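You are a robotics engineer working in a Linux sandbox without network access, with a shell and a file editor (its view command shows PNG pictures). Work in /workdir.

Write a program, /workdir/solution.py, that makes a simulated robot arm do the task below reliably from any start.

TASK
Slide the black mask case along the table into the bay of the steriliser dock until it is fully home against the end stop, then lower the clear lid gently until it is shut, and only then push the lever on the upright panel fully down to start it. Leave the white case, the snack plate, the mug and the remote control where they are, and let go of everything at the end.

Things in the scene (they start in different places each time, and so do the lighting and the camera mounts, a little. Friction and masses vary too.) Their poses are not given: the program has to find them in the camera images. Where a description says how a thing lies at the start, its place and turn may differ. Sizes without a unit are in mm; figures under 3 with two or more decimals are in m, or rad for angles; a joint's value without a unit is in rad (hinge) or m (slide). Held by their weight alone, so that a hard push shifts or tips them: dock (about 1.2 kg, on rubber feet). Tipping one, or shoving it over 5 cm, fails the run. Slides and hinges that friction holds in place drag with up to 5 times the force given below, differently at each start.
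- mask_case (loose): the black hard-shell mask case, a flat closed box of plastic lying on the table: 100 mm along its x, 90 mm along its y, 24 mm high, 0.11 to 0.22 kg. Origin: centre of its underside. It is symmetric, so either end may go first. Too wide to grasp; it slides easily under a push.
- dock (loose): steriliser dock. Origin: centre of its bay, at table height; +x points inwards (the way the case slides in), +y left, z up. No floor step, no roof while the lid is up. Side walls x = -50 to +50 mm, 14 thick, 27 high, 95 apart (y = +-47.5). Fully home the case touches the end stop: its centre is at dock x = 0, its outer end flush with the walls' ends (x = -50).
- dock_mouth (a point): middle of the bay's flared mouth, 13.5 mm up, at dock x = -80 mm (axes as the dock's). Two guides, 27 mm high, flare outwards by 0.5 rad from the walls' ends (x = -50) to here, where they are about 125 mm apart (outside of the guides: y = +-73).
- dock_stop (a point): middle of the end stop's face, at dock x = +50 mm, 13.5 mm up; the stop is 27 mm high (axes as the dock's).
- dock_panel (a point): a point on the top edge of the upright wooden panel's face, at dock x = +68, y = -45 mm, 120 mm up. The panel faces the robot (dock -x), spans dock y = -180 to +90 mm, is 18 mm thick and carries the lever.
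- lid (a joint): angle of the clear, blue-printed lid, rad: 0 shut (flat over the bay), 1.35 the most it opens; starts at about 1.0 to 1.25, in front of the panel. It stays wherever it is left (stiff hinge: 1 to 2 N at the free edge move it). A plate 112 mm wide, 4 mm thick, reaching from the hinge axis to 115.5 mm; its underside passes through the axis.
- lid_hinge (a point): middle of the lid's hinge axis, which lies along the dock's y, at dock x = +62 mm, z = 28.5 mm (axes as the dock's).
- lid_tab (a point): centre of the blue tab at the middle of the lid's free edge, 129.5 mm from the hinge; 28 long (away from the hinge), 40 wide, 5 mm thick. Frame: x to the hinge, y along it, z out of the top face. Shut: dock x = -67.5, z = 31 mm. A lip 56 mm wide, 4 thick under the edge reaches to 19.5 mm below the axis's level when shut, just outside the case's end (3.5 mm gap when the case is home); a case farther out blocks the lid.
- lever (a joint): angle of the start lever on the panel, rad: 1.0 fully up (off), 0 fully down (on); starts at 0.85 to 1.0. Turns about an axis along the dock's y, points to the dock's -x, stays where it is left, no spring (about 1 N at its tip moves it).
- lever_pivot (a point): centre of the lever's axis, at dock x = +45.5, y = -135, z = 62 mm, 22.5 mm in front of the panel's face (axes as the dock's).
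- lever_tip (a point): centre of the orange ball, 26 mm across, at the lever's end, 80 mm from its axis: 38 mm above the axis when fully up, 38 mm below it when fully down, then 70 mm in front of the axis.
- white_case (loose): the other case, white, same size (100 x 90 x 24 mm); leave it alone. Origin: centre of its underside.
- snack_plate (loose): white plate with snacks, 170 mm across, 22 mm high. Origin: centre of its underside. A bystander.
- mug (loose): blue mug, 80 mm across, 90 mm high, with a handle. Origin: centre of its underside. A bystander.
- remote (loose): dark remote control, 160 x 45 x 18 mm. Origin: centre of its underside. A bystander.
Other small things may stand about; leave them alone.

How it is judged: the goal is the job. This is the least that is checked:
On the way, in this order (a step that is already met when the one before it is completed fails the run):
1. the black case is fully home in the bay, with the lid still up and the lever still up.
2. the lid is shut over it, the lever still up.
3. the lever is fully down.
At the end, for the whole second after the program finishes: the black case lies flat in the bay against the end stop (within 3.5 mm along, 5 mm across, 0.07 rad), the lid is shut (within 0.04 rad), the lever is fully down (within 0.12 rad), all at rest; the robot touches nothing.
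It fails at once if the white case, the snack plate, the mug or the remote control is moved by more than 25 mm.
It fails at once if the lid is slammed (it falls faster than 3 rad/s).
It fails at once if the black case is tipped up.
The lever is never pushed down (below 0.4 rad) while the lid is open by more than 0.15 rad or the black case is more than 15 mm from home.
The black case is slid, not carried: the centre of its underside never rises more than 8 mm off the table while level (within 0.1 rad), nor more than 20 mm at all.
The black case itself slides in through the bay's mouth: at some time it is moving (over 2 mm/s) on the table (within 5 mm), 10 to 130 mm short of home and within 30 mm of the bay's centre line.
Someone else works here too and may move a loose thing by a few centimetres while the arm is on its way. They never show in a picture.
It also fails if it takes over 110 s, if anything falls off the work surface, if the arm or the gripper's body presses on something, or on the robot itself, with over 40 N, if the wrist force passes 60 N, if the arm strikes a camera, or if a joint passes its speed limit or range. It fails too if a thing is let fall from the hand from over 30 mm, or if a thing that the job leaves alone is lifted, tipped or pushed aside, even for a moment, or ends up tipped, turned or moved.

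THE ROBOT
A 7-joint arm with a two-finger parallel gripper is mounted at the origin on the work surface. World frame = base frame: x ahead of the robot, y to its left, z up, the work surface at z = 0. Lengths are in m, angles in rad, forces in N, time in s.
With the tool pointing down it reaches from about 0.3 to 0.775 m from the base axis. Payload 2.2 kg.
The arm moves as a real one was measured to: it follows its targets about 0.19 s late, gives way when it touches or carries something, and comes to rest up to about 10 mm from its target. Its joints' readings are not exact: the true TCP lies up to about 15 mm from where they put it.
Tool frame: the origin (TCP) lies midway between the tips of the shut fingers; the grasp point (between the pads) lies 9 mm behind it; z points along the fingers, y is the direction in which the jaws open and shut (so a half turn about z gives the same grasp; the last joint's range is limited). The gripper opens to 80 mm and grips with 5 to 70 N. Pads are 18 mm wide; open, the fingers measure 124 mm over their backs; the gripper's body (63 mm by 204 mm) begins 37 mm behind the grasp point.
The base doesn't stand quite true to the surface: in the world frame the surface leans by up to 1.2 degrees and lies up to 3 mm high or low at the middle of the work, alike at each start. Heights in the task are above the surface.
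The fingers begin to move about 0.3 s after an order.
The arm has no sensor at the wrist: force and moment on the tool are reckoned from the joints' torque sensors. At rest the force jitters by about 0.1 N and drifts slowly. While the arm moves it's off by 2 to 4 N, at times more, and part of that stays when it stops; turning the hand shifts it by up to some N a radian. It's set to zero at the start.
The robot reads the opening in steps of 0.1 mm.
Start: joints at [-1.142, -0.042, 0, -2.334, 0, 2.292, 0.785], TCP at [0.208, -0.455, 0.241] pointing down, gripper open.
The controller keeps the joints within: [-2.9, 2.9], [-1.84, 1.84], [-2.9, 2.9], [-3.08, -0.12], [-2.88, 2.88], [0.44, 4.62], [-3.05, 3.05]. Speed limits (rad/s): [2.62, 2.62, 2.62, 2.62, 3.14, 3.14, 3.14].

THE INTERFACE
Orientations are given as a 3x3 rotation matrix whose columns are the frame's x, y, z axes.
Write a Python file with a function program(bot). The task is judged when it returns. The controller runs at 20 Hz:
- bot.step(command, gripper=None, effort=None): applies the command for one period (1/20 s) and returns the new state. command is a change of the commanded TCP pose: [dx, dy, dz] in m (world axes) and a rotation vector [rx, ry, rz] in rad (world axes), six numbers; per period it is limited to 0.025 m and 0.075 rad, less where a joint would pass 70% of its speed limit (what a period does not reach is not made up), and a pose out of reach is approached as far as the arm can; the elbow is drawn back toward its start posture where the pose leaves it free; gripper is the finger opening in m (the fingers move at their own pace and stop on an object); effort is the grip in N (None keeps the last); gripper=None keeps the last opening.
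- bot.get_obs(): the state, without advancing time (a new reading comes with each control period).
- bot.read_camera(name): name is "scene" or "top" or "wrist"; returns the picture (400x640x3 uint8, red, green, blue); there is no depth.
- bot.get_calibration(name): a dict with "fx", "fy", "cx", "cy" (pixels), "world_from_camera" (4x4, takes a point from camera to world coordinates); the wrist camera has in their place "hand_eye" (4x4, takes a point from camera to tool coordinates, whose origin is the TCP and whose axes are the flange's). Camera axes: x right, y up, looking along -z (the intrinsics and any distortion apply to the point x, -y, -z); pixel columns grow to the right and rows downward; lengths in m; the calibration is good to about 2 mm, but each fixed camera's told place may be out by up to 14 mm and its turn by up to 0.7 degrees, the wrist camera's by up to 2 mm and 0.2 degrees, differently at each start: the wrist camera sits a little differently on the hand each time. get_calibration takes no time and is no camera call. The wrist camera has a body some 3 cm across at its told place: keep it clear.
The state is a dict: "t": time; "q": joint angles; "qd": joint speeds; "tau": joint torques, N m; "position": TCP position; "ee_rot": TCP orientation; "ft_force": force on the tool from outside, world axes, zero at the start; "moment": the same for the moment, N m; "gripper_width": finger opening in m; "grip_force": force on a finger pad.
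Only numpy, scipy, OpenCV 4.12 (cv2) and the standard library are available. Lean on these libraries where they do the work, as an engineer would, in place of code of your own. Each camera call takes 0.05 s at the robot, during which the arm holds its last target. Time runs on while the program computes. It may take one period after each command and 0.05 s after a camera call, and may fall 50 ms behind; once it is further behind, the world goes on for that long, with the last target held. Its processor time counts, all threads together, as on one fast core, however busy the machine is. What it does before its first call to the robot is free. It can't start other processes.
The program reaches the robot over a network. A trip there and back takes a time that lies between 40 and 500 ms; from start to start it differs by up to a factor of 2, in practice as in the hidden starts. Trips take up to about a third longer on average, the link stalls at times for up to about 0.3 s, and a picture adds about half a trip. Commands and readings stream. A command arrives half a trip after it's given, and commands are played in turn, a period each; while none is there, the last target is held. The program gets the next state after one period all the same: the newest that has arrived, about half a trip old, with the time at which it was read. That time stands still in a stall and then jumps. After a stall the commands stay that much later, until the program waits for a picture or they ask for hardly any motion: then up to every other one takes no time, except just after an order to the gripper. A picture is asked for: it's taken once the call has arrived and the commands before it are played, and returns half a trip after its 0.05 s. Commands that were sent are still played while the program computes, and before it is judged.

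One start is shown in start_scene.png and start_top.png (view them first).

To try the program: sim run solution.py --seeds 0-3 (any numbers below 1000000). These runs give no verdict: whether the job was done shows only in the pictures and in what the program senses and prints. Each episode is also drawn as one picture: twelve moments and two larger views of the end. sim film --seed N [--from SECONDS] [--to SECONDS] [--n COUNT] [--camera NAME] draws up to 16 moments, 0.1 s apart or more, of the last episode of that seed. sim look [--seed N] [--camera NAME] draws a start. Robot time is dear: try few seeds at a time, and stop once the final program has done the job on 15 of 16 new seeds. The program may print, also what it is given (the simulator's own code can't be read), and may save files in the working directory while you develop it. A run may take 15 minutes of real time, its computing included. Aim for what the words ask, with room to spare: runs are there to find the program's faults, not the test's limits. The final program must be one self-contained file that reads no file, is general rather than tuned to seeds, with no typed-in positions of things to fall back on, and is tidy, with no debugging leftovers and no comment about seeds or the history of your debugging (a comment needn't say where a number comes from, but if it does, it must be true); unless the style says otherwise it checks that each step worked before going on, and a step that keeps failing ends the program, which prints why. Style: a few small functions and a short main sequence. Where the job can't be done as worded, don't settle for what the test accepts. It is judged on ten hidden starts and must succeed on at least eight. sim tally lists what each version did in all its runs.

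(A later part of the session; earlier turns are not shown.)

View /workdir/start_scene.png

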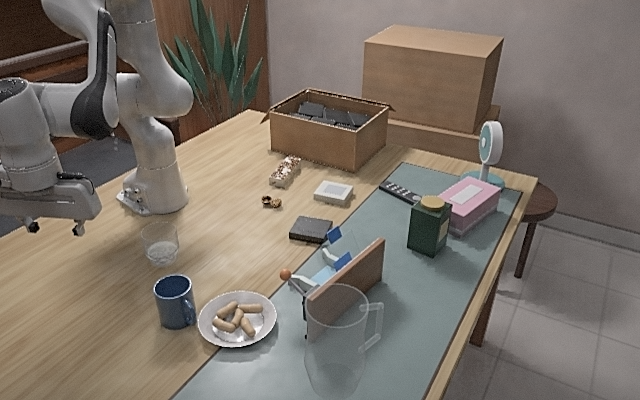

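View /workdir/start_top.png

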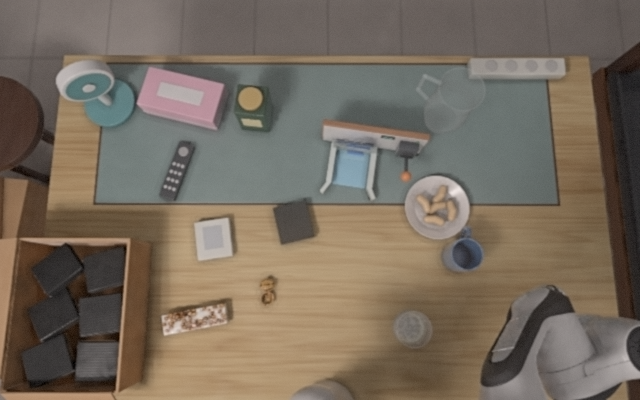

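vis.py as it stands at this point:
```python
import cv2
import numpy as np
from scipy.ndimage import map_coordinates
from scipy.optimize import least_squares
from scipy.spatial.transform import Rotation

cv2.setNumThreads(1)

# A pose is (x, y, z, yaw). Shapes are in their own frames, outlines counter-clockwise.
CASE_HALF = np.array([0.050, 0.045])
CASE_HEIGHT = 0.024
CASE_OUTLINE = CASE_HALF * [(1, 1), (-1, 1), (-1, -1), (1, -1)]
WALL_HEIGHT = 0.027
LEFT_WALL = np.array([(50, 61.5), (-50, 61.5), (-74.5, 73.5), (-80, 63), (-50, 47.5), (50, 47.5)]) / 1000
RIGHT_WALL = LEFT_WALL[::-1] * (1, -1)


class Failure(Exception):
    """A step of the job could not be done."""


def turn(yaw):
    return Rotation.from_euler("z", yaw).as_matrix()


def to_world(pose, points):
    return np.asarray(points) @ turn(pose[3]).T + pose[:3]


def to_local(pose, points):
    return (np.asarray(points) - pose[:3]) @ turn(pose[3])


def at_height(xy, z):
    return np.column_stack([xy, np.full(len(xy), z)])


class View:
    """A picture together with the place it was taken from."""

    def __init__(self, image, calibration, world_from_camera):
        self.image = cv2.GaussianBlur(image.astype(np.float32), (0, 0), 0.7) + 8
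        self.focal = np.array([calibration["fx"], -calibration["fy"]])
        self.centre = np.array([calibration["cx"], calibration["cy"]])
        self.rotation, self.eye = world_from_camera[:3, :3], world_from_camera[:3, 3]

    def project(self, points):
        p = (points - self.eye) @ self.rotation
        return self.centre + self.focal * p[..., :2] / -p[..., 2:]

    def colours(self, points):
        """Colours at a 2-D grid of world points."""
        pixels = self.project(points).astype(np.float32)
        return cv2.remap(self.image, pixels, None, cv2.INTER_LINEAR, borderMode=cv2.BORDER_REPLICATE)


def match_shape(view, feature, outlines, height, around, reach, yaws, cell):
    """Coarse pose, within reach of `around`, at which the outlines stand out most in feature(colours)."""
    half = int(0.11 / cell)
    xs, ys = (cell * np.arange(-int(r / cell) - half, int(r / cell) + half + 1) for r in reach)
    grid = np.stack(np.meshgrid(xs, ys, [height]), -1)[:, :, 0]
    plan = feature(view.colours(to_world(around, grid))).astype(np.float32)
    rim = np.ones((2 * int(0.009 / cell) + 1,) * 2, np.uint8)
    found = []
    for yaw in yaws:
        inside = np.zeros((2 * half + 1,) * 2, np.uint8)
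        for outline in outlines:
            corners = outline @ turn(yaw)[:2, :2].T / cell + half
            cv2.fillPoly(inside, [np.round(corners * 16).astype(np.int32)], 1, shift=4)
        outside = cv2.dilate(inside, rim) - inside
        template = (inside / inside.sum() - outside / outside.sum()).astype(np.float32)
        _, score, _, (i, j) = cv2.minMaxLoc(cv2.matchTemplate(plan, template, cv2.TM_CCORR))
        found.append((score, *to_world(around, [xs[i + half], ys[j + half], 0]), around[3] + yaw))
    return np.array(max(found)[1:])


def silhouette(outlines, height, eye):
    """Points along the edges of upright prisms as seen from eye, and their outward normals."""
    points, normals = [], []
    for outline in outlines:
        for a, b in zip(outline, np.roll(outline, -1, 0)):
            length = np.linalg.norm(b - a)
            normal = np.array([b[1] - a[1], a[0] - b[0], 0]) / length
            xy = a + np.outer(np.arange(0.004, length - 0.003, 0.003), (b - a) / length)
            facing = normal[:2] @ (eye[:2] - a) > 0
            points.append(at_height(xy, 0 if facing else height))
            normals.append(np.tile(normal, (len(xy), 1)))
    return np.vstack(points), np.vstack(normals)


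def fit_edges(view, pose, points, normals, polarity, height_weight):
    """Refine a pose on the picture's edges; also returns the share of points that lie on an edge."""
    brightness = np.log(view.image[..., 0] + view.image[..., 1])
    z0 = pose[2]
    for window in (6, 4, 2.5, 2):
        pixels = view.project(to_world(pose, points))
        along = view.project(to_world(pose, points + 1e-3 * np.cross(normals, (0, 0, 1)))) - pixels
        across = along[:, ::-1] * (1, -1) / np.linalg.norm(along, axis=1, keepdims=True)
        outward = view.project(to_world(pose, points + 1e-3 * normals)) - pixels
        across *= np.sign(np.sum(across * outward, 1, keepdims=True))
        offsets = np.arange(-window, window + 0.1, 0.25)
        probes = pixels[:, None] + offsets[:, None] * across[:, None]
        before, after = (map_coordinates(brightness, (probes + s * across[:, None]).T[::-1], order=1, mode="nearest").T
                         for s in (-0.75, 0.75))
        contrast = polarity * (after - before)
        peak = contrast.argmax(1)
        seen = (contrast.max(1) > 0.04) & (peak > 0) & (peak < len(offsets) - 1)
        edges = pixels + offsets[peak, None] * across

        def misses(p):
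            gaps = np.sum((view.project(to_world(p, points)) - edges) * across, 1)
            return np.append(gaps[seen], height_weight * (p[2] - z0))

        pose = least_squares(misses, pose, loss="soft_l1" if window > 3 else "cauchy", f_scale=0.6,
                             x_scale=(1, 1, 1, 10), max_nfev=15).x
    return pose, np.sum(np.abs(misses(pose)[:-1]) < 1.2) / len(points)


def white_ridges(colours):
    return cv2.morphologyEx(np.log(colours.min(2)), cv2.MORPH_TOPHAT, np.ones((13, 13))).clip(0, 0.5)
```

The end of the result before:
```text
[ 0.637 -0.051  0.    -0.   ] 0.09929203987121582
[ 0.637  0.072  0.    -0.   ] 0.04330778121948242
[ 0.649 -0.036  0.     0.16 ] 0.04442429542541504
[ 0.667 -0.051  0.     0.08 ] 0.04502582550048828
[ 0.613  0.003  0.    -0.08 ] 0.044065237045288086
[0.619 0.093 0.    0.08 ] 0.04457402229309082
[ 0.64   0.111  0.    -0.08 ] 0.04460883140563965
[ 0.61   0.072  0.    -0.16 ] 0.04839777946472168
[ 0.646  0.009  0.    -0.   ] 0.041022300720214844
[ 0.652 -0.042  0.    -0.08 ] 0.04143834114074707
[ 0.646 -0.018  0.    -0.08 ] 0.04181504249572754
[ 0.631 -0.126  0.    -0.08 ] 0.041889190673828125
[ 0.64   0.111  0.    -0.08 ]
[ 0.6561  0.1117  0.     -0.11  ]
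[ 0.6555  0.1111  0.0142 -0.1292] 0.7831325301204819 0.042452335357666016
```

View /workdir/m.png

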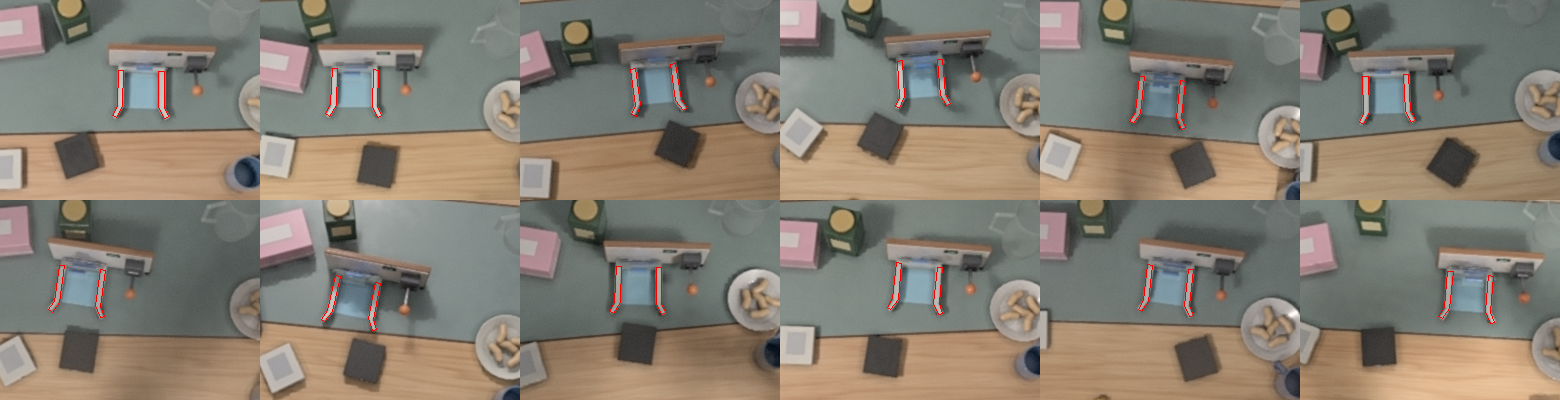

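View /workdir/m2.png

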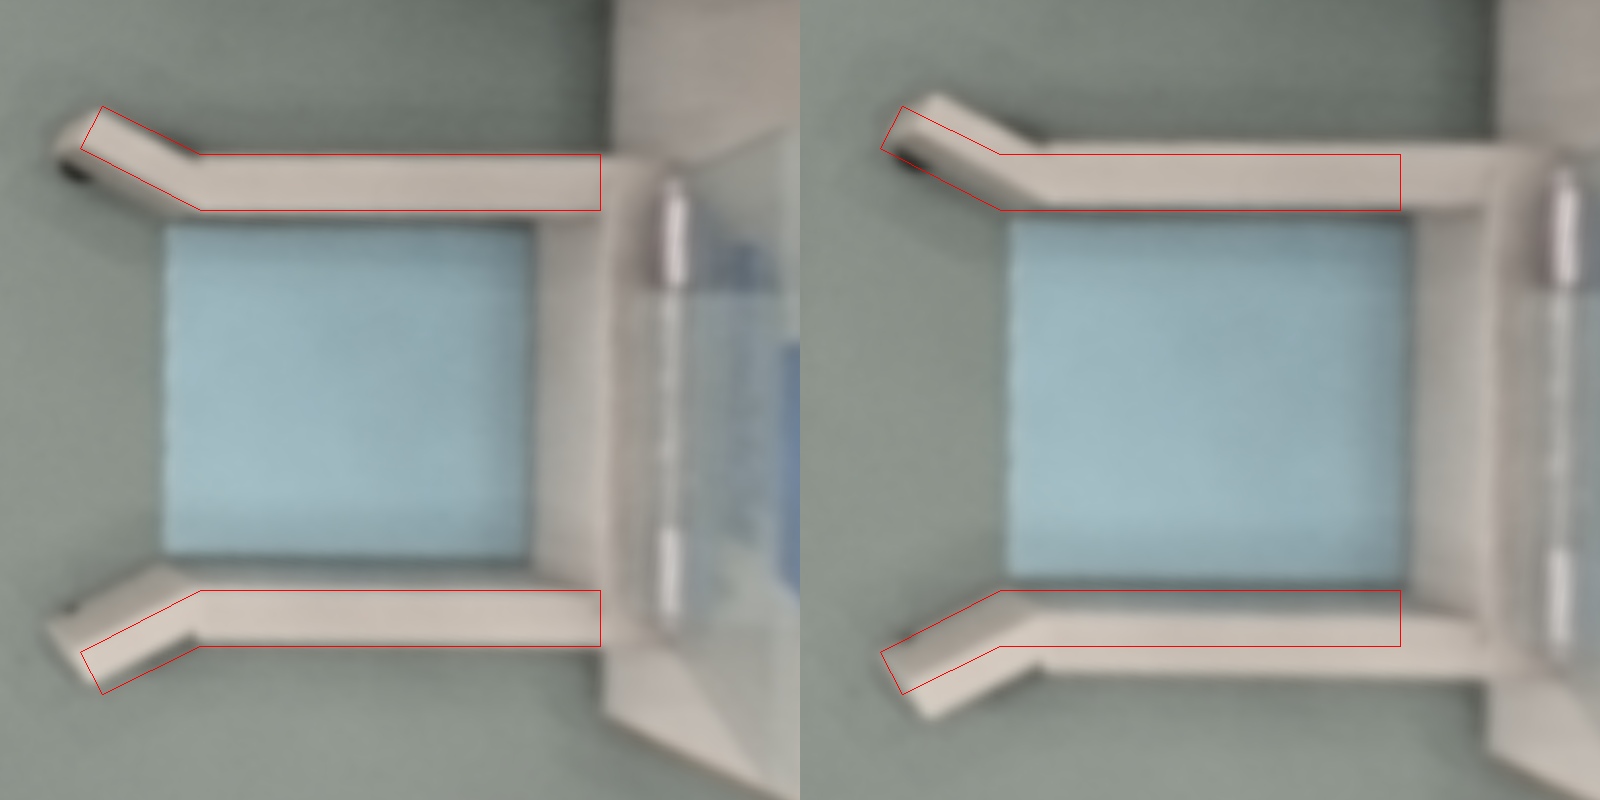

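```bash
cd /workdir; python3 - <<'E'
s=open('vis.py').read()
s=s.replace('''LEFT_WALL = np.array([(50, 61.5), (-50, 61.5), (-74.5, 73.5), (-80, 63), (-50, 47.5), (50, 47.5)]) / 1000
RIGHT_WALL = LEFT_WALL[::-1] * (1, -1)
''','''LEFT_WALL = np.array([(50, 61.5), (-50, 61.5), (-50, 58.9), (-75.2, 72.7), (-80, 63.9), (-50, 47.5), (50, 47.5)]) / 1000
WALLS = [LEFT_WALL, LEFT_WALL[::-1] * (1, -1)]
''')
a=s.index('def silhouette');b=s.index('def fit_edges')
s=s[:a]+'''def edge_points(edges):
    """Points along level edges (start, end, height), and the normals on their right-hand side."""
    points, normals = [], []
    for a, b, height in edges:
        length = np.linalg.norm(b - a)
        direction = (b - a) / length
        points.append(at_height(a + np.outer(np.arange(0.003, length - 0.002, 0.002), direction), height))
        normals.append(np.tile([direction[1], -direction[0], 0], (len(points[-1]), 1)))
    return np.vstack(points), np.vstack(normals)


def case_edges(eye):
    """The case's silhouette: the foot of the sides that face the eye, the top of the others."""
    sides = zip(CASE_OUTLINE, np.roll(CASE_OUTLINE, -1, 0))
    return edge_points([(a, b, 0 if (a + b) @ (eye[:2] - a) > 0 else CASE_HEIGHT) for a, b in sides])


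def dock_edges():
    """The edges of the walls and guides that stand out when seen from above the approach."""
    left = [(LEFT_WALL[i], LEFT_WALL[i + 1], z) for i, z in ((0, WALL_HEIGHT), (2, WALL_HEIGHT), (3, 0), (5, WALL_HEIGHT))]
    return edge_points(left + [(b * (1, -1), a * (1, -1), z) for a, b, z in left])


'''+s[b:]
s+='''

def find_dock(view, guess):
    pose = match_shape(view, white_ridges, WALLS, WALL_HEIGHT, guess, (0.06, 0.06), np.arange(-0.3, 0.31, 0.03), 0.002)
    pose, support = fit_edges(view, pose, *dock_edges(), polarity=-1, height_weight=10)
    return pose, support


def white_level(view, dock):
    spots = [[(x, y, WALL_HEIGHT) for x in np.linspace(-0.045, 0, 10)] for y in (-0.0545, 0.0545)]
    return np.median(view.colours(to_world(dock, spots)), (0, 1))


def find_case(view, white, around, reach):
    def blackness(colours):
        shade = np.log(cv2.GaussianBlur(colours, (0, 0), 1) / white)
        tint = np.hypot(shade[..., 0] - shade[..., 1], 0.5 * (shade[..., 2] - shade[..., 1]))
        return np.exp(-(tint / 0.07) ** 2) * np.clip(-2 * shade[..., 1], -1, 1)

    rough = match_shape(view, blackness, [CASE_OUTLINE], CASE_HEIGHT, around, reach, np.arange(-0.8, 0.81, 0.08), 0.003)
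    fits = []
    for pose in (rough, rough + (0, 0, 0, np.pi / 2)):
        for _ in range(2):
            pose, support = fit_edges(view, pose, *case_edges(to_local(pose, view.eye)), polarity=1, height_weight=100)
        fits.append((support, *pose))
    print(np.array(fits))
    support, *pose = max(fits)
    return np.array(pose), support
'''
open('vis.py','w').write(s)
s=open('t1.py').read()
s=s[:s.index('W=[')]+'''
v=wv(D['shots'][1]);p,q=find_dock(v,np.array([.64,.11,0,-.08]));print(p,q)
w=white_level(v,p);print(w)
t=time.time();c,q=find_case(v,w,np.r_[to_world(p,[-.17,0,0]),p[3]],(.1,.25));print(c,q,time.time()-t)
v2=wv(D['shots'][2]);print(find_case(v2,w,c,(.05,.05)))
D=pickle.load(open('d/probe.pkl','rb'));cal=D['cal']
for i in (3,6,8,9,10): print(i,find_case(wv(D['shots'][i]),w,np.array([.47,.1,0,0]),(.1,.2)))
O=[]
for z in (.027,0):
  g=np.stack(np.meshgrid(np.arange(-400,400)/4000,np.arange(-400,400)/4000,[z]),-1)[:,:,0]
  o=np.ascontiguousarray((v.colours(to_world(p,g))-8).astype(np.uint8)[...,::-1])
  for w in WALLS: cv2.polylines(o,[(w*4000+400).round().astype(np.int32)],True,(0,0,255))
  O.append(o)
cv2.imwrite('m2.png',np.hstack(O))
'''
open('t1.py','w').write(s)
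E
python3 t1.py
```

View /workdir/m2.png

```text
[ 0.6565  0.1112  0.0108 -0.1193] 1.0
[204.3341 193.1333 183.3521]
[[ 0.8571  0.4798  0.107   0.0019 -0.1212]
 [ 0.5604  0.4804  0.1171  0.0361  1.4491]]
[ 0.4798  0.107   0.0019 -0.1212] 0.8571428571428571 0.12115669250488281
[[0.2308 0.4838 0.1084 0.0158 0.2595]
 [0.2418 0.4826 0.1079 0.0049 1.9301]]
(array([0.4826, 0.1079, 0.0049, 1.9301]), np.float64(0.24175824175824176))
[[ 0.8901  0.4646  0.1161  0.0049  0.3363]
 [ 0.6593  0.449   0.1253 -0.0333  1.9101]]
3 (array([0.4646, 0.1161, 0.0049, 0.3363]), np.float64(0.8901098901098901))
[[ 0.8736  0.464   0.1169  0.0032  0.3391]
 [ 0.6209  0.4478  0.1257 -0.0248  1.9124]]
6 (array([0.464 , 0.1169, 0.0032, 0.3391]), np.float64(0.8736263736263736))
[[0.8187 0.4659 0.1166 0.0026 0.3342]
 [0.533  0.471  0.1118 0.0124 1.9079]]
8 (array([0.4659, 0.1166, 0.0026, 0.3342]), np.float64(0.8186813186813187))
[[ 0.9505  0.465   0.1194  0.002   0.334 ]
 [ 0.7143  0.4547  0.1313 -0.0279  1.9084]]
9 (array([0.465 , 0.1194, 0.002 , 0.334 ]), np.float64(0.9505494505494505))
[[ 0.7912  0.4642  0.1185  0.0019  0.3383]
 [ 0.3626  0.4636  0.1203 -0.0069  1.9275]]
10 (array([0.4642, 0.1185, 0.0019, 0.3383]), np.float64(0.7912087912087912))
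```

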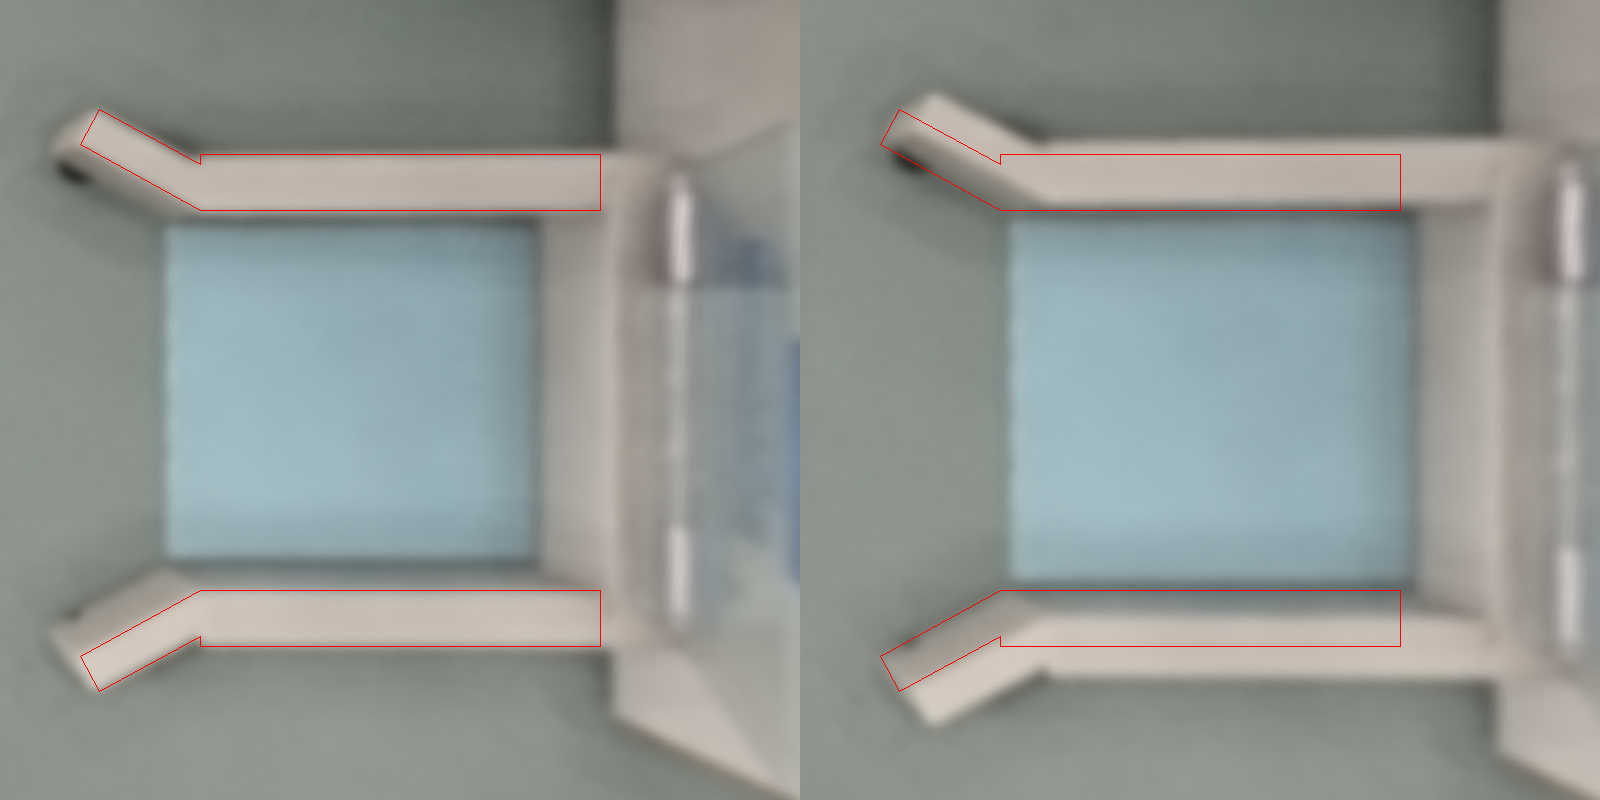

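```bash
cd /workdir; python3 - <<'E'
s=open('vis.py').read()
s=s.replace('(-50, 58.9), (-75.2, 72.7), (-80, 63.9), (-50, 47.5)','(-50, 58.2), (-77.6, 73.3), (-82.4, 64.5), (-51.3, 47.5)')
s=s.replace('brightness = np.log(view.image[..., 0] + view.image[..., 1])','brightness = view.image[..., 0] + view.image[..., 1]')
s=s.replace('contrast = polarity * (after - before)','contrast = polarity * (after - before) / after.mean(1, keepdims=True)')
s=s.replace('    print(np.array(fits))\n','')
open('vis.py','w').write(s)
E
sed -i "s/D\['shots'\]\[2\]/D['shots'][3]/" t1.py; python3 t1.py
cat > wrap.py <<'E'

import pickle as _pk
class _Log:
    def __init__(s,b):
        s.b=b;s.D=dict(cal={n:b.get_calibration(n) for n in("top","wrist")},shots=[],log=[]);s.p=np.array(b.get_obs()['position'])
        s.get_obs=b.get_obs;s.get_calibration=b.get_calibration
    def step(s,c,gripper=None,effort=None):
        o=s.b.step(c,gripper=gripper,effort=effort);s.p=s.p+np.asarray(c)[:3];s.D['log'].append((s.p,o));return o
    def read_camera(s,n):
        im=s.b.read_camera(n);s.D['shots'].append((n,im,s.b.get_obs()));return im
_program=program
def program(bot):
    np.set_printoptions(precision=4,suppress=True,linewidth=160)
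    l=_Log(bot);k='%06d'%(abs(l.D['cal']['top']['world_from_camera'][:3,3].sum())*1e7%1e6);print('id',k)
    try:_program(l)
    finally:_pk.dump(l.D,open('d/r_%s.pkl'%k,'wb'))
E
cat > exp1.py <<'E'

DT=.05
class Arm:
    def __init__(s,bot):
        s.bot=bot;s.state=bot.get_obs();s.target=np.array(s.state['position']);R=s.state['ee_rot'];s.yaw=np.arctan2(R[1,0],R[0,0]);s.opening=.08
    def step(s,d=(0,0,0),dy=0):
        s.state=s.bot.step([*d,0,0,dy],gripper=s.opening);s.target=s.target+d;s.yaw+=dy
    def wait(s,t):
        for _ in range(round(t/DT)):s.step()
    def move(s,p,yaw=None,v=.25):
        d=p-s.target;dy=0 if yaw is None else yaw-s.yaw
        n=int(np.pi/2*max(np.linalg.norm(d)/v,abs(dy)/(5.6*v),.15)/DT)+1
        for k in np.diff(.5-.5*np.cos(np.linspace(0,np.pi,n+1))):s.step(d*k,dy*k)
    def look(s):
        s.wait(.4);im=s.bot.read_camera('wrist');o=s.state=s.bot.get_obs();T=np.eye(4);T[:3,:3]=o['ee_rot'];T[:3,3]=o['position'];c=s.bot.get_calibration('wrist')
        return View(im,c,T@c['hand_eye'])
def program(bot):
    a=Arm(bot);c=bot.get_calibration('top');v=View(bot.read_camera('top'),c,c['world_from_camera'])
    dock=match_shape(v,white_ridges,WALLS,WALL_HEIGHT,np.array([.55,0,0,0]),(.25,.45),np.arange(-.8,.81,.08),.003)
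    def survey():
        a.opening=.08
        a.move(to_world(dock,[-.1,0,.25]),np.pi+dock[3]);v=a.look();d,q=find_dock(v,dock);w=white_level(v,d)
        c,q2=find_case(v,w,np.r_[to_world(d,[-.17,0,0]),d[3]],(.1,.25));print(round(a.state['t'],1),'dock',d,q,'case',c,q2,'rel',to_local(d,c[:3]),c[3]-d[3]);return d,w,c
    dock,w,case=survey()
    a.opening=.062
    a.move(to_world(case,[0,0,.11]),np.pi+case[3]);case,q=find_case(a.look(),w,case,(.05,.05));print('near',case,q)
    a.move(to_world(case,[0,0,.04]),np.pi+case[3]);a.wait(.5)
    f0=a.state['ft_force'][2]
    while a.state['ft_force'][2]-f0<6 and a.target[2]>-.01:a.step((0,0,-.0006))
    a.wait(.6);print('touch',a.state['t'],a.state['position'],a.target,a.state['ft_force'][2]-f0)
    g=to_world(dock,[-.16,0,0]);g[2]=a.target[2]
    a.move(g,np.pi+dock[3],.06);a.wait(.6);print('dragged',a.state['t'],a.state['position'],a.target,a.state['ft_force'][2]-f0,a.state['ee_rot'][:2,0])
    a.move(a.target+(0,0,.04))
    survey()
E
cat vis.py exp1.py wrap.py > dev.py; sim run dev.py --seeds 0,5
```

```text
[ 0.6582  0.1111  0.0102 -0.1189] 0.9956140350877193
[204.2964 193.2657 183.3803]
[ 0.4796  0.107   0.0036 -0.1188] 0.8846153846153846 0.1279919147491455
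(array([ 0.478 ,  0.1095,  0.0037, -0.1153]), np.float64(0.8846153846153846))
3 (array([0.4648, 0.1157, 0.0059, 0.3365]), np.float64(0.8571428571428571))
6 (array([0.4641, 0.1165, 0.0038, 0.3381]), np.float64(0.8406593406593407))
8 (array([0.4658, 0.1167, 0.0036, 0.3357]), np.float64(0.8351648351648352))
9 (array([0.465 , 0.1188, 0.0031, 0.335 ]), np.float64(0.9505494505494505))
10 (array([0.4643, 0.1184, 0.0024, 0.3381]), np.float64(0.7802197802197802))
seed 0: ran (21.42 s, 0.66 s of it while the program computed)
  peaks (forces smoothed over 0.04 s; joint_speed as a share of its limit): {'wrist_N': 13.11, 'joint_speed': 0.32}
  printed:
    id 455736
    5.8 dock [ 0.6393 -0.0585  0.0119 -0.0387] 0.8157894736842105 case [ 0.4646  0.1133 -0.0008  0.3345] 0.945054945054945 rel [-0.1812  0.1649 -0.0127] 0.3732279644834502
    near [0.4701 0.1192 0.0022 0.3378] 0.7692307692307693
    touch 12.3167 [0.4675 0.1172 0.029 ] [0.4701 0.1192 0.0134] 7.673790555360905
    dragged 17.4167 [ 0.4844 -0.0452  0.0303] [ 0.4794 -0.0523  0.0134] 8.26433338114903 [-0.9992  0.037 ]
    19.9 dock [ 0.6391 -0.0585  0.0118 -0.0392] 0.793859649122807 case [ 0.4864 -0.0478  0.0049 -0.0385] 0.967032967032967 rel [-0.1531  0.0047 -0.0069] 0.0006732569083113676
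seed 5: ran (20.42 s, 0.76 s of it while the program computed)
  peaks (forces smoothed over 0.04 s; joint_speed as a share of its limit): {'wrist_N': 4.24, 'joint_speed': 0.28}
  printed:
    id 595251
    5.8 dock [ 0.629   0.0898  0.0092 -0.0561] 0.7807017543859649 case [ 0.4336 -0.0673 -0.0024 -0.681 ] 0.8956043956043956 rel [-0.1863 -0.1678 -0.0116] -0.6249341476770828
    near [ 0.4313 -0.0629  0.0007 -0.6674] 0.9945054945054945
    touch 11.5083 [ 0.428  -0.0626  0.0298] [ 0.4313 -0.0629  0.0215] 3.124603733637996
    dragged 16.4583 [0.4696 0.0966 0.0294] [0.4693 0.0987 0.0215] 1.0700180054073876 [-0.9972  0.072 ]
    18.8 dock [ 0.6292  0.0894  0.009  -0.0571] 0.793859649122807 case [ 0.4735  0.0957  0.0014 -0.1012] 0.8241758241758241 rel [-0.1557 -0.0026 -0.0075] -0.044088980293199354
seed 0 drawn, picture: /workdir/pics/film_8_0.png
seed 5 drawn, picture: /workdir/pics/film_8_5.png
2 run
```

```bash
cd /workdir; cat > t2.py <<'E'
from vis import *
import pickle,glob,time
np.set_printoptions(precision=1,suppress=True,linewidth=150)
O=[]
for k,g in(('455736',[.639,-.058,0,0]),('595251',[.629,.09,0,0])):
  D=pickle.load(open(f'd/r_{k}.pkl','rb'));cal=D['cal']
  def wv(s):
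    T=np.eye(4);T[:3,:3]=s[2]['ee_rot'];T[:3,3]=s[2]['position'];return View(s[1],cal['wrist'],T@cal['wrist']['hand_eye'])
  for p,o in D['log'][::3]:
    if 9<o['t']<17.6 and p[2]<.06:print(round(o['t'],2),p*1000,(o['position']-p)*1000,o['ft_force'],o['ee_rot'][:2,2]*1000)
  v=wv(D['shots'][-1]);p,q=find_dock(v,np.array(g))
  R=[]
  for z in (.027,0):
    g=np.stack(np.meshgrid(np.arange(-400,400)/4000,np.arange(-400,400)/4000,[z]),-1)[:,:,0]
    o=np.ascontiguousarray((v.colours(to_world(p,g))-8).astype(np.uint8)[...,::-1])
    for w in WALLS: cv2.polylines(o,[(w*4000+400).round().astype(np.int32)],True,(0,0,255))
    R.append(o)
  O.append(np.hstack(R))
cv2.imwrite('m2.png',np.vstack(O))
E
python3 t2.py
```

View /workdir/m2.png

View /workdir/pics/film_8_5.png

```text
9.07 [470.1 119.2  42.2] [-6.3 -3.6 25.8] [ 1.2 -5.8  0. ] [-5.   5.8]
9.22 [470.1 119.2  42.2] [-8.3 -2.7  4. ] [ 1.6 -5.1 -0.1] [-17.3   6.8]
9.37 [470.1 119.2  41.6] [-6.2 -2.  -0.2] [ 2.1 -4.6  0.3] [-19.9   5.9]
9.45 [470.1 119.2  39.8] [-4.5 -1.7  2.3] [ 1.1 -4.7 -0.1] [-16.9   5.6]
9.66 [470.1 119.2  38. ] [-3.1 -1.4  4.8] [ 1.1 -5.3 -0.5] [-13.9   3.7]
9.82 [470.1 119.2  36.2] [-3.1 -1.7  6.5] [ 1.3 -5.1 -0.4] [-13.6   1.6]
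9.97 [470.1 119.2  34.4] [-3.3 -2.   7.9] [ 1.2 -5.4 -0.1] [-13.8  -0.4]
10.12 [470.1 119.2  32.6] [-3.6 -2.2  8.5] [ 2.1 -4.9  0.5] [-14.3  -2.1]
10.27 [470.1 119.2  30.8] [-3.9 -2.3  8.5] [ 2.3 -5.   0.6] [-14.2  -3.1]
10.42 [470.1 119.2  29. ] [-4.3 -2.5  8.4] [ 2.3 -5.   1.3] [-14.  -4.]
10.57 [470.1 119.2  27.2] [-4.5 -2.7  8.4] [ 2.4 -4.9  1. ] [-13.8  -4.8]
10.72 [470.1 119.2  25.4] [-4.6 -2.7  8.5] [ 2.5 -4.8  1.6] [-13.6  -5.6]
10.87 [470.1 119.2  23.6] [-4.5 -2.8  8.5] [ 2.3 -4.5  1.8] [-13.3  -6.4]
11.02 [470.1 119.2  21.8] [-4.5 -2.7  8.6] [ 2.5 -4.6  1.2] [-13.3  -6.6]
11.17 [470.1 119.2  20. ] [-4.2 -2.6  9.3] [ 1.2 -4.9  3.1] [-12.4  -6.6]
11.32 [470.1 119.2  18.2] [-4.1 -2.6 11.1] [ 0.5 -5.2  3.7] [-12.   -6.9]
11.46 [470.1 119.2  16.4] [-3.9 -2.5 12.8] [ 0.7 -5.2  4.7] [-10.8  -6.9]
11.61 [470.1 119.2  14.6] [-3.6 -2.4 14.5] [-0.2 -5.1  5.9] [-9.3 -6.9]
11.77 [470.1 119.2  13.4] [-3.3 -2.3 15.7] [-0.3 -5.3  7.1] [-7.7 -6.8]
11.92 [470.1 119.2  13.4] [-3.  -2.2 15.6] [-0.3 -5.3  8.2] [-6.  -6.6]
12.07 [470.1 119.2  13.4] [-2.7 -2.1 15.6] [-0.3 -5.7  8.6] [-4.6 -6.5]
12.2 [470.1 119.2  13.4] [-2.7 -2.1 15.6] [-0.3 -5.4  8.4] [-4.3 -6.5]
12.36 [470.1 119.1  13.4] [-2.6 -2.  15.6] [-0.4 -5.5  8.3] [-4.  -6.5]
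12.51 [470.1 118.4  13.4] [-2.6 -1.2 15.6] [-0.3 -5.2  8.4] [-3.9 -6.5]
12.66 [470.2 116.6  13.4] [-2.7  0.6 15.6] [-0.  -5.1  8.7] [-3.7 -6.5]
12.81 [470.4 114.   13.4] [-2.8  3.2 15.6] [ 0.  -4.4  8.4] [-3.5 -6.2]
12.96 [470.6 110.5  13.4] [-2.8  6.7 15.6] [-0.2 -4.2  8.6] [-3.2 -5.5]
13.12 [470.8 106.2  13.4] [-2.8 10.9 15.7] [ 0.2 -3.1  8.2] [-2.4 -4.1]
13.26 [471.1 101.   13.4] [-2.2 14.9 15.7] [ 0.7 -2.6  7.4] [ 0.2 -2.9]
13.42 [471.4  95.1  13.4] [-1.3 17.9 15.7] [ 0.2 -1.5  7.3] [ 2.5 -2.8]
13.57 [471.7  88.6  13.4] [-0.5 20.7 15.7] [ 0.1 -1.1  7.2] [ 3.8 -3.6]
13.71 [472.1  81.4  13.4] [ 0.1 23.7 15.7] [ 1.  -1.7  7. ] [ 4.4 -4.4]
13.87 [472.6  73.7  13.4] [ 1.1 25.4 15.7] [ 0.9 -0.8  7.8] [ 4.8 -4.5]
14.02 [473.   65.6  13.4] [ 2.2 26.7 15.8] [ 0.8 -0.4  8. ] [ 5.3 -4.3]
14.17 [473.5  57.1  13.4] [ 3.3 27.9 15.8] [ 0.8 -0.2  8.7] [ 5.9 -4.1]
14.32 [473.9  48.3  13.4] [ 4.3 28.9 15.9] [ 0.5 -0.4  9. ] [ 6.4 -3.8]
14.46 [474.4  39.4  13.4] [ 5.1 30.2 15.9] [ 1.2 -1.4  8.9] [ 7.  -3.5]
14.62 [474.9  30.5  13.4] [ 6.  30.3 16. ] [ 1.1 -1.6  9.2] [ 7.6 -3.2]
14.77 [475.4  21.5  13.4] [ 6.7 30.5 16.1] [ 1.6 -0.7  9.1] [ 8.2 -3. ]
14.92 [475.9  12.7  13.4] [ 7.2 30.4 16.1] [ 2.1 -1.5  9.4] [ 8.8 -2.8]
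15.07 [476.3   4.1  13.4] [ 7.6 30.1 16.2] [ 1.4 -1.1 10.3] [ 9.5 -2.6]
15.21 [476.8  -4.1  13.4] [ 7.8 30.  16.3] [ 1.  -1.5 11.4] [10.  -2.5]
15.37 [477.2 -12.   13.4] [ 8.  28.7 16.3] [ 1.3 -1.4 10.7] [10.6 -2.4]
15.52 [477.6 -19.3  13.4] [ 7.9 27.7 16.4] [ 0.7 -1.9 11.2] [11.2 -2.4]
15.67 [478.  -26.1  13.4] [ 7.7 26.4 16.4] [ 2.6 -1.3 10.7] [11.7 -2.4]
15.82 [478.3 -32.2  13.4] [ 7.5 25.  16.5] [ 2.3 -0.7 11.2] [12.2 -2.4]
15.97 [478.6 -37.6  13.4] [ 7.1 23.4 16.5] [ 2.2  0.3 11.5] [12.6 -2.5]
16.1 [478.8 -42.3  13.4] [ 6.8 22.4 16.6] [ 2.2  0.2 11.5] [12.8 -2.6]
16.26 [479.  -46.   13.4] [ 6.4 19.9 16.7] [ 1.7 -0.3 11.3] [13.  -2.7]
16.4 [479.2 -49.   13.4] [ 6.  17.8 16.7] [ 0.9 -0.9 10.6] [13.1 -2.9]
16.57 [479.3 -51.   13.4] [ 5.6 14.8 16.8] [ 2.3 -0.4  9.9] [13.3 -3. ]
16.72 [479.4 -52.1  13.4] [ 5.4 12.5 16.8] [ 1.6 -0.2  9.4] [13.4 -3.1]
16.85 [479.4 -52.3  13.4] [ 5.2 10.4 16.8] [ 1.7 -0.4  9.2] [13.5 -3.2]
17.02 [479.4 -52.3  13.4] [ 5.1  8.4 16.8] [ 2.2 -1.2  8.9] [13.5 -3.3]
17.17 [479.4 -52.3  13.4] [ 5.   7.4 16.8] [ 2.  -1.2  9.3] [13.5 -3.3]
17.31 [479.4 -52.3  13.4] [ 5.   7.2 16.8] [ 1.9 -1.2  9.1] [13.5 -3.3]
17.47 [479.4 -52.3  16.1] [ 5.   7.1 14.2] [ 2.1 -1.5  9.2] [13.5 -3.3]
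9.16 [431.3 -62.9  40.7] [-6.4  0.8  4.2] [ 2.7 -1.8  1.1] [-12.9  -5.3]
9.3 [431.3 -62.9  40.7] [-6.   0.6 -0.7] [ 2.9 -2.4  2.2] [-17.1  -4.8]
9.46 [431.3 -62.9  38.9] [-3.4  0.   2.2] [ 2.2 -2.4  1.7] [-12.6  -5.1]
9.6 [431.3 -62.9  37.1] [-2.8 -0.1  4.3] [ 2.3 -2.9  1.4] [-11.6  -4.9]
9.76 [431.3 -62.9  35.3] [-2.8  0.   6.1] [ 2.  -2.7  1.3] [-11.5  -4.5]
9.91 [431.3 -62.9  33.5] [-3.   0.1  7.6] [ 2.5 -2.7  1.5] [-12.2  -4. ]
10.06 [431.3 -62.9  31.7] [-3.4  0.2  8.2] [ 3.  -3.2  1.4] [-12.7  -3.7]
10.21 [431.3 -62.9  29.9] [-3.8  0.3  8.2] [ 3.3 -3.1  1.7] [-12.8  -3.5]
10.36 [431.3 -62.9  28.1] [-4.2  0.3  8.1] [ 3.8 -3.1  1.7] [-13.   -3.3]
10.51 [431.3 -62.9  26.3] [-4.3  0.4  8.1] [ 3.6 -2.6  1.7] [-13.   -3.2]
10.66 [431.3 -62.9  24.5] [-4.3  0.4  8.2] [ 3.6 -3.   1.5] [-13.  -3.]
10.81 [431.3 -62.9  22.7] [-4.3  0.4  8.2] [ 3.5 -2.7  2.1] [-13.   -2.9]
10.96 [431.3 -62.9  21.5] [-3.8  0.3  8.4] [ 2.6 -2.8  3.9] [-11.3  -2.9]
11.11 [431.3 -62.9  21.5] [-3.6  0.3  8.3] [ 2.  -2.8  5.3] [-10.2  -2.8]
11.26 [431.3 -62.9  21.5] [-3.4  0.3  8.3] [ 1.9 -2.8  5.5] [-8.8 -2.8]
11.41 [431.3 -62.9  21.5] [-3.4  0.3  8.3] [ 2.  -2.7  5.6] [-8.6 -2.6]
11.57 [431.3 -62.8  21.5] [-3.4  0.2  8.3] [ 2.  -2.8  5.2] [-8.6 -2.5]
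11.71 [431.5 -62.   21.5] [-3.6 -0.6  8.3] [ 1.9 -2.7  5.3] [-8.6 -2.4]
11.86 [431.9 -60.3  21.5] [-4.  -2.3  8.3] [ 1.7 -3.   5.3] [-8.6 -2.2]
12.01 [432.5 -57.7  21.5] [-4.5 -4.9  8.3] [ 2.2 -3.3  5. ] [-8.3 -2.2]
12.15 [433.4 -54.1  21.5] [-4.8 -7.8  8.2] [ 2.3 -4.2  4.7] [-7.1 -1.9]
12.31 [434.4 -49.8  21.5] [ -4.8 -10.1   8.2] [ 2.3 -4.8  3.8] [-6.2 -0.7]
12.46 [435.6 -44.6  21.5] [ -5.  -12.3   8.1] [ 2.5 -5.2  3. ] [-5.4  1.1]
12.62 [437.  -38.7  21.5] [ -5.1 -14.2   8. ] [ 2.1 -5.8  3.5] [-4.6  3.1]
12.77 [438.5 -32.1  21.5] [ -5.4 -16.1   7.9] [ 1.3 -5.7  3.5] [-3.9  3.5]
12.91 [440.2 -25.   21.5] [ -5.7 -17.7   7.9] [ 1.8 -5.4  3. ] [-3.2  3.3]
13.06 [442.  -17.3  21.5] [ -5.9 -18.7   7.8] [ 1.9 -5.4  2.9] [-2.3  3.1]
13.21 [443.9  -9.3  21.5] [ -6.1 -19.7   7.7] [ 2.1 -5.8  2.2] [-1.1  2.8]
13.36 [445.9  -0.9  21.5] [ -6.2 -20.7   7.7] [ 2.6 -6.2  2.1] [0.2 2.5]
13.51 [447.9   7.7  21.5] [ -6.3 -21.4   7.7] [ 1.7 -6.1  1.6] [1.9 2.2]
13.66 [450.   16.5  21.5] [ -6.3 -21.9   7.7] [ 2.2 -5.8  2.3] [3.8 2. ]
13.81 [452.   25.2  21.5] [ -6.2 -22.1   7.7] [ 2.9 -5.5  1.8] [6.1 2. ]
13.96 [454.1  33.9  21.5] [ -6.  -22.1   7.7] [ 2.3 -5.4  3.4] [8.8 2.3]
14.1 [456.   42.3  21.5] [ -5.8 -22.3   7.8] [ 1.8 -5.1  3.5] [11.5  2.6]
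14.27 [458.   50.5  21.5] [ -5.1 -20.9   7.8] [ 2.5 -5.   3.3] [14.8  3.3]
14.42 [459.8  58.3  21.5] [ -4.6 -20.3   7.9] [ 2.  -5.2  2.9] [18.  4.]
14.57 [461.5  65.7  21.5] [ -4.1 -19.4   7.9] [ 1.2 -4.5  2.9] [21.1  4.8]
14.71 [463.1  72.4  21.5] [ -3.9 -18.8   7.9] [ 1.4 -5.3  3.1] [21.9  5.3]
14.86 [464.6  78.6  21.5] [ -3.5 -17.5   7.9] [ 1.3 -4.7  4.2] [21.8  5.7]
15.01 [465.8  84.   21.5] [ -3.1 -16.1   7.9] [ 0.6 -5.   4.7] [21.6  6. ]
15.17 [466.9  88.6  21.5] [ -2.6 -14.2   7.9] [ 0.8 -4.8  4.1] [21.4  6.3]
15.26 [467.8  92.4  21.5] [ -2.7 -14.6   7.9] [ 0.2 -4.4  4. ] [21.4  6.4]
15.45 [468.5  95.4  21.5] [ -1.8 -11.3   7.9] [ 1.2 -4.5  3.2] [21.2  6.6]
15.61 [469.   97.4  21.5] [ -1.5 -10.2   7.9] [ 1.  -4.5  3.4] [21.3  6.7]
15.76 [469.2  98.5  21.5] [-1.1 -9.1  7.9] [ 1.  -4.7  3.2] [21.1  6.7]
15.9 [469.3  98.7  21.5] [-0.5 -6.7  7.9] [ 0.9 -4.4  3.3] [21.1  6.8]
16.06 [469.3  98.7  21.5] [ 0.  -4.1  7.9] [ 0.9 -4.5  3.7] [21.3  6.9]
16.21 [469.3  98.7  21.5] [ 0.3 -2.7  7.9] [ 1.2 -4.8  3.6] [21.4  7. ]
16.36 [469.3  98.7  21.5] [ 0.3 -2.2  7.9] [ 1.3 -4.8  3.3] [21.5  7. ]
16.52 [469.3  98.7  24.2] [ 0.3 -2.   5.3] [ 1.7 -5.   3.4] [21.5  7. ]
16.66 [469.3  98.7  51.5] [  0.3  -2.  -22.1] [ 1.3 -4.7  3.8] [21.5  6.4]
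```

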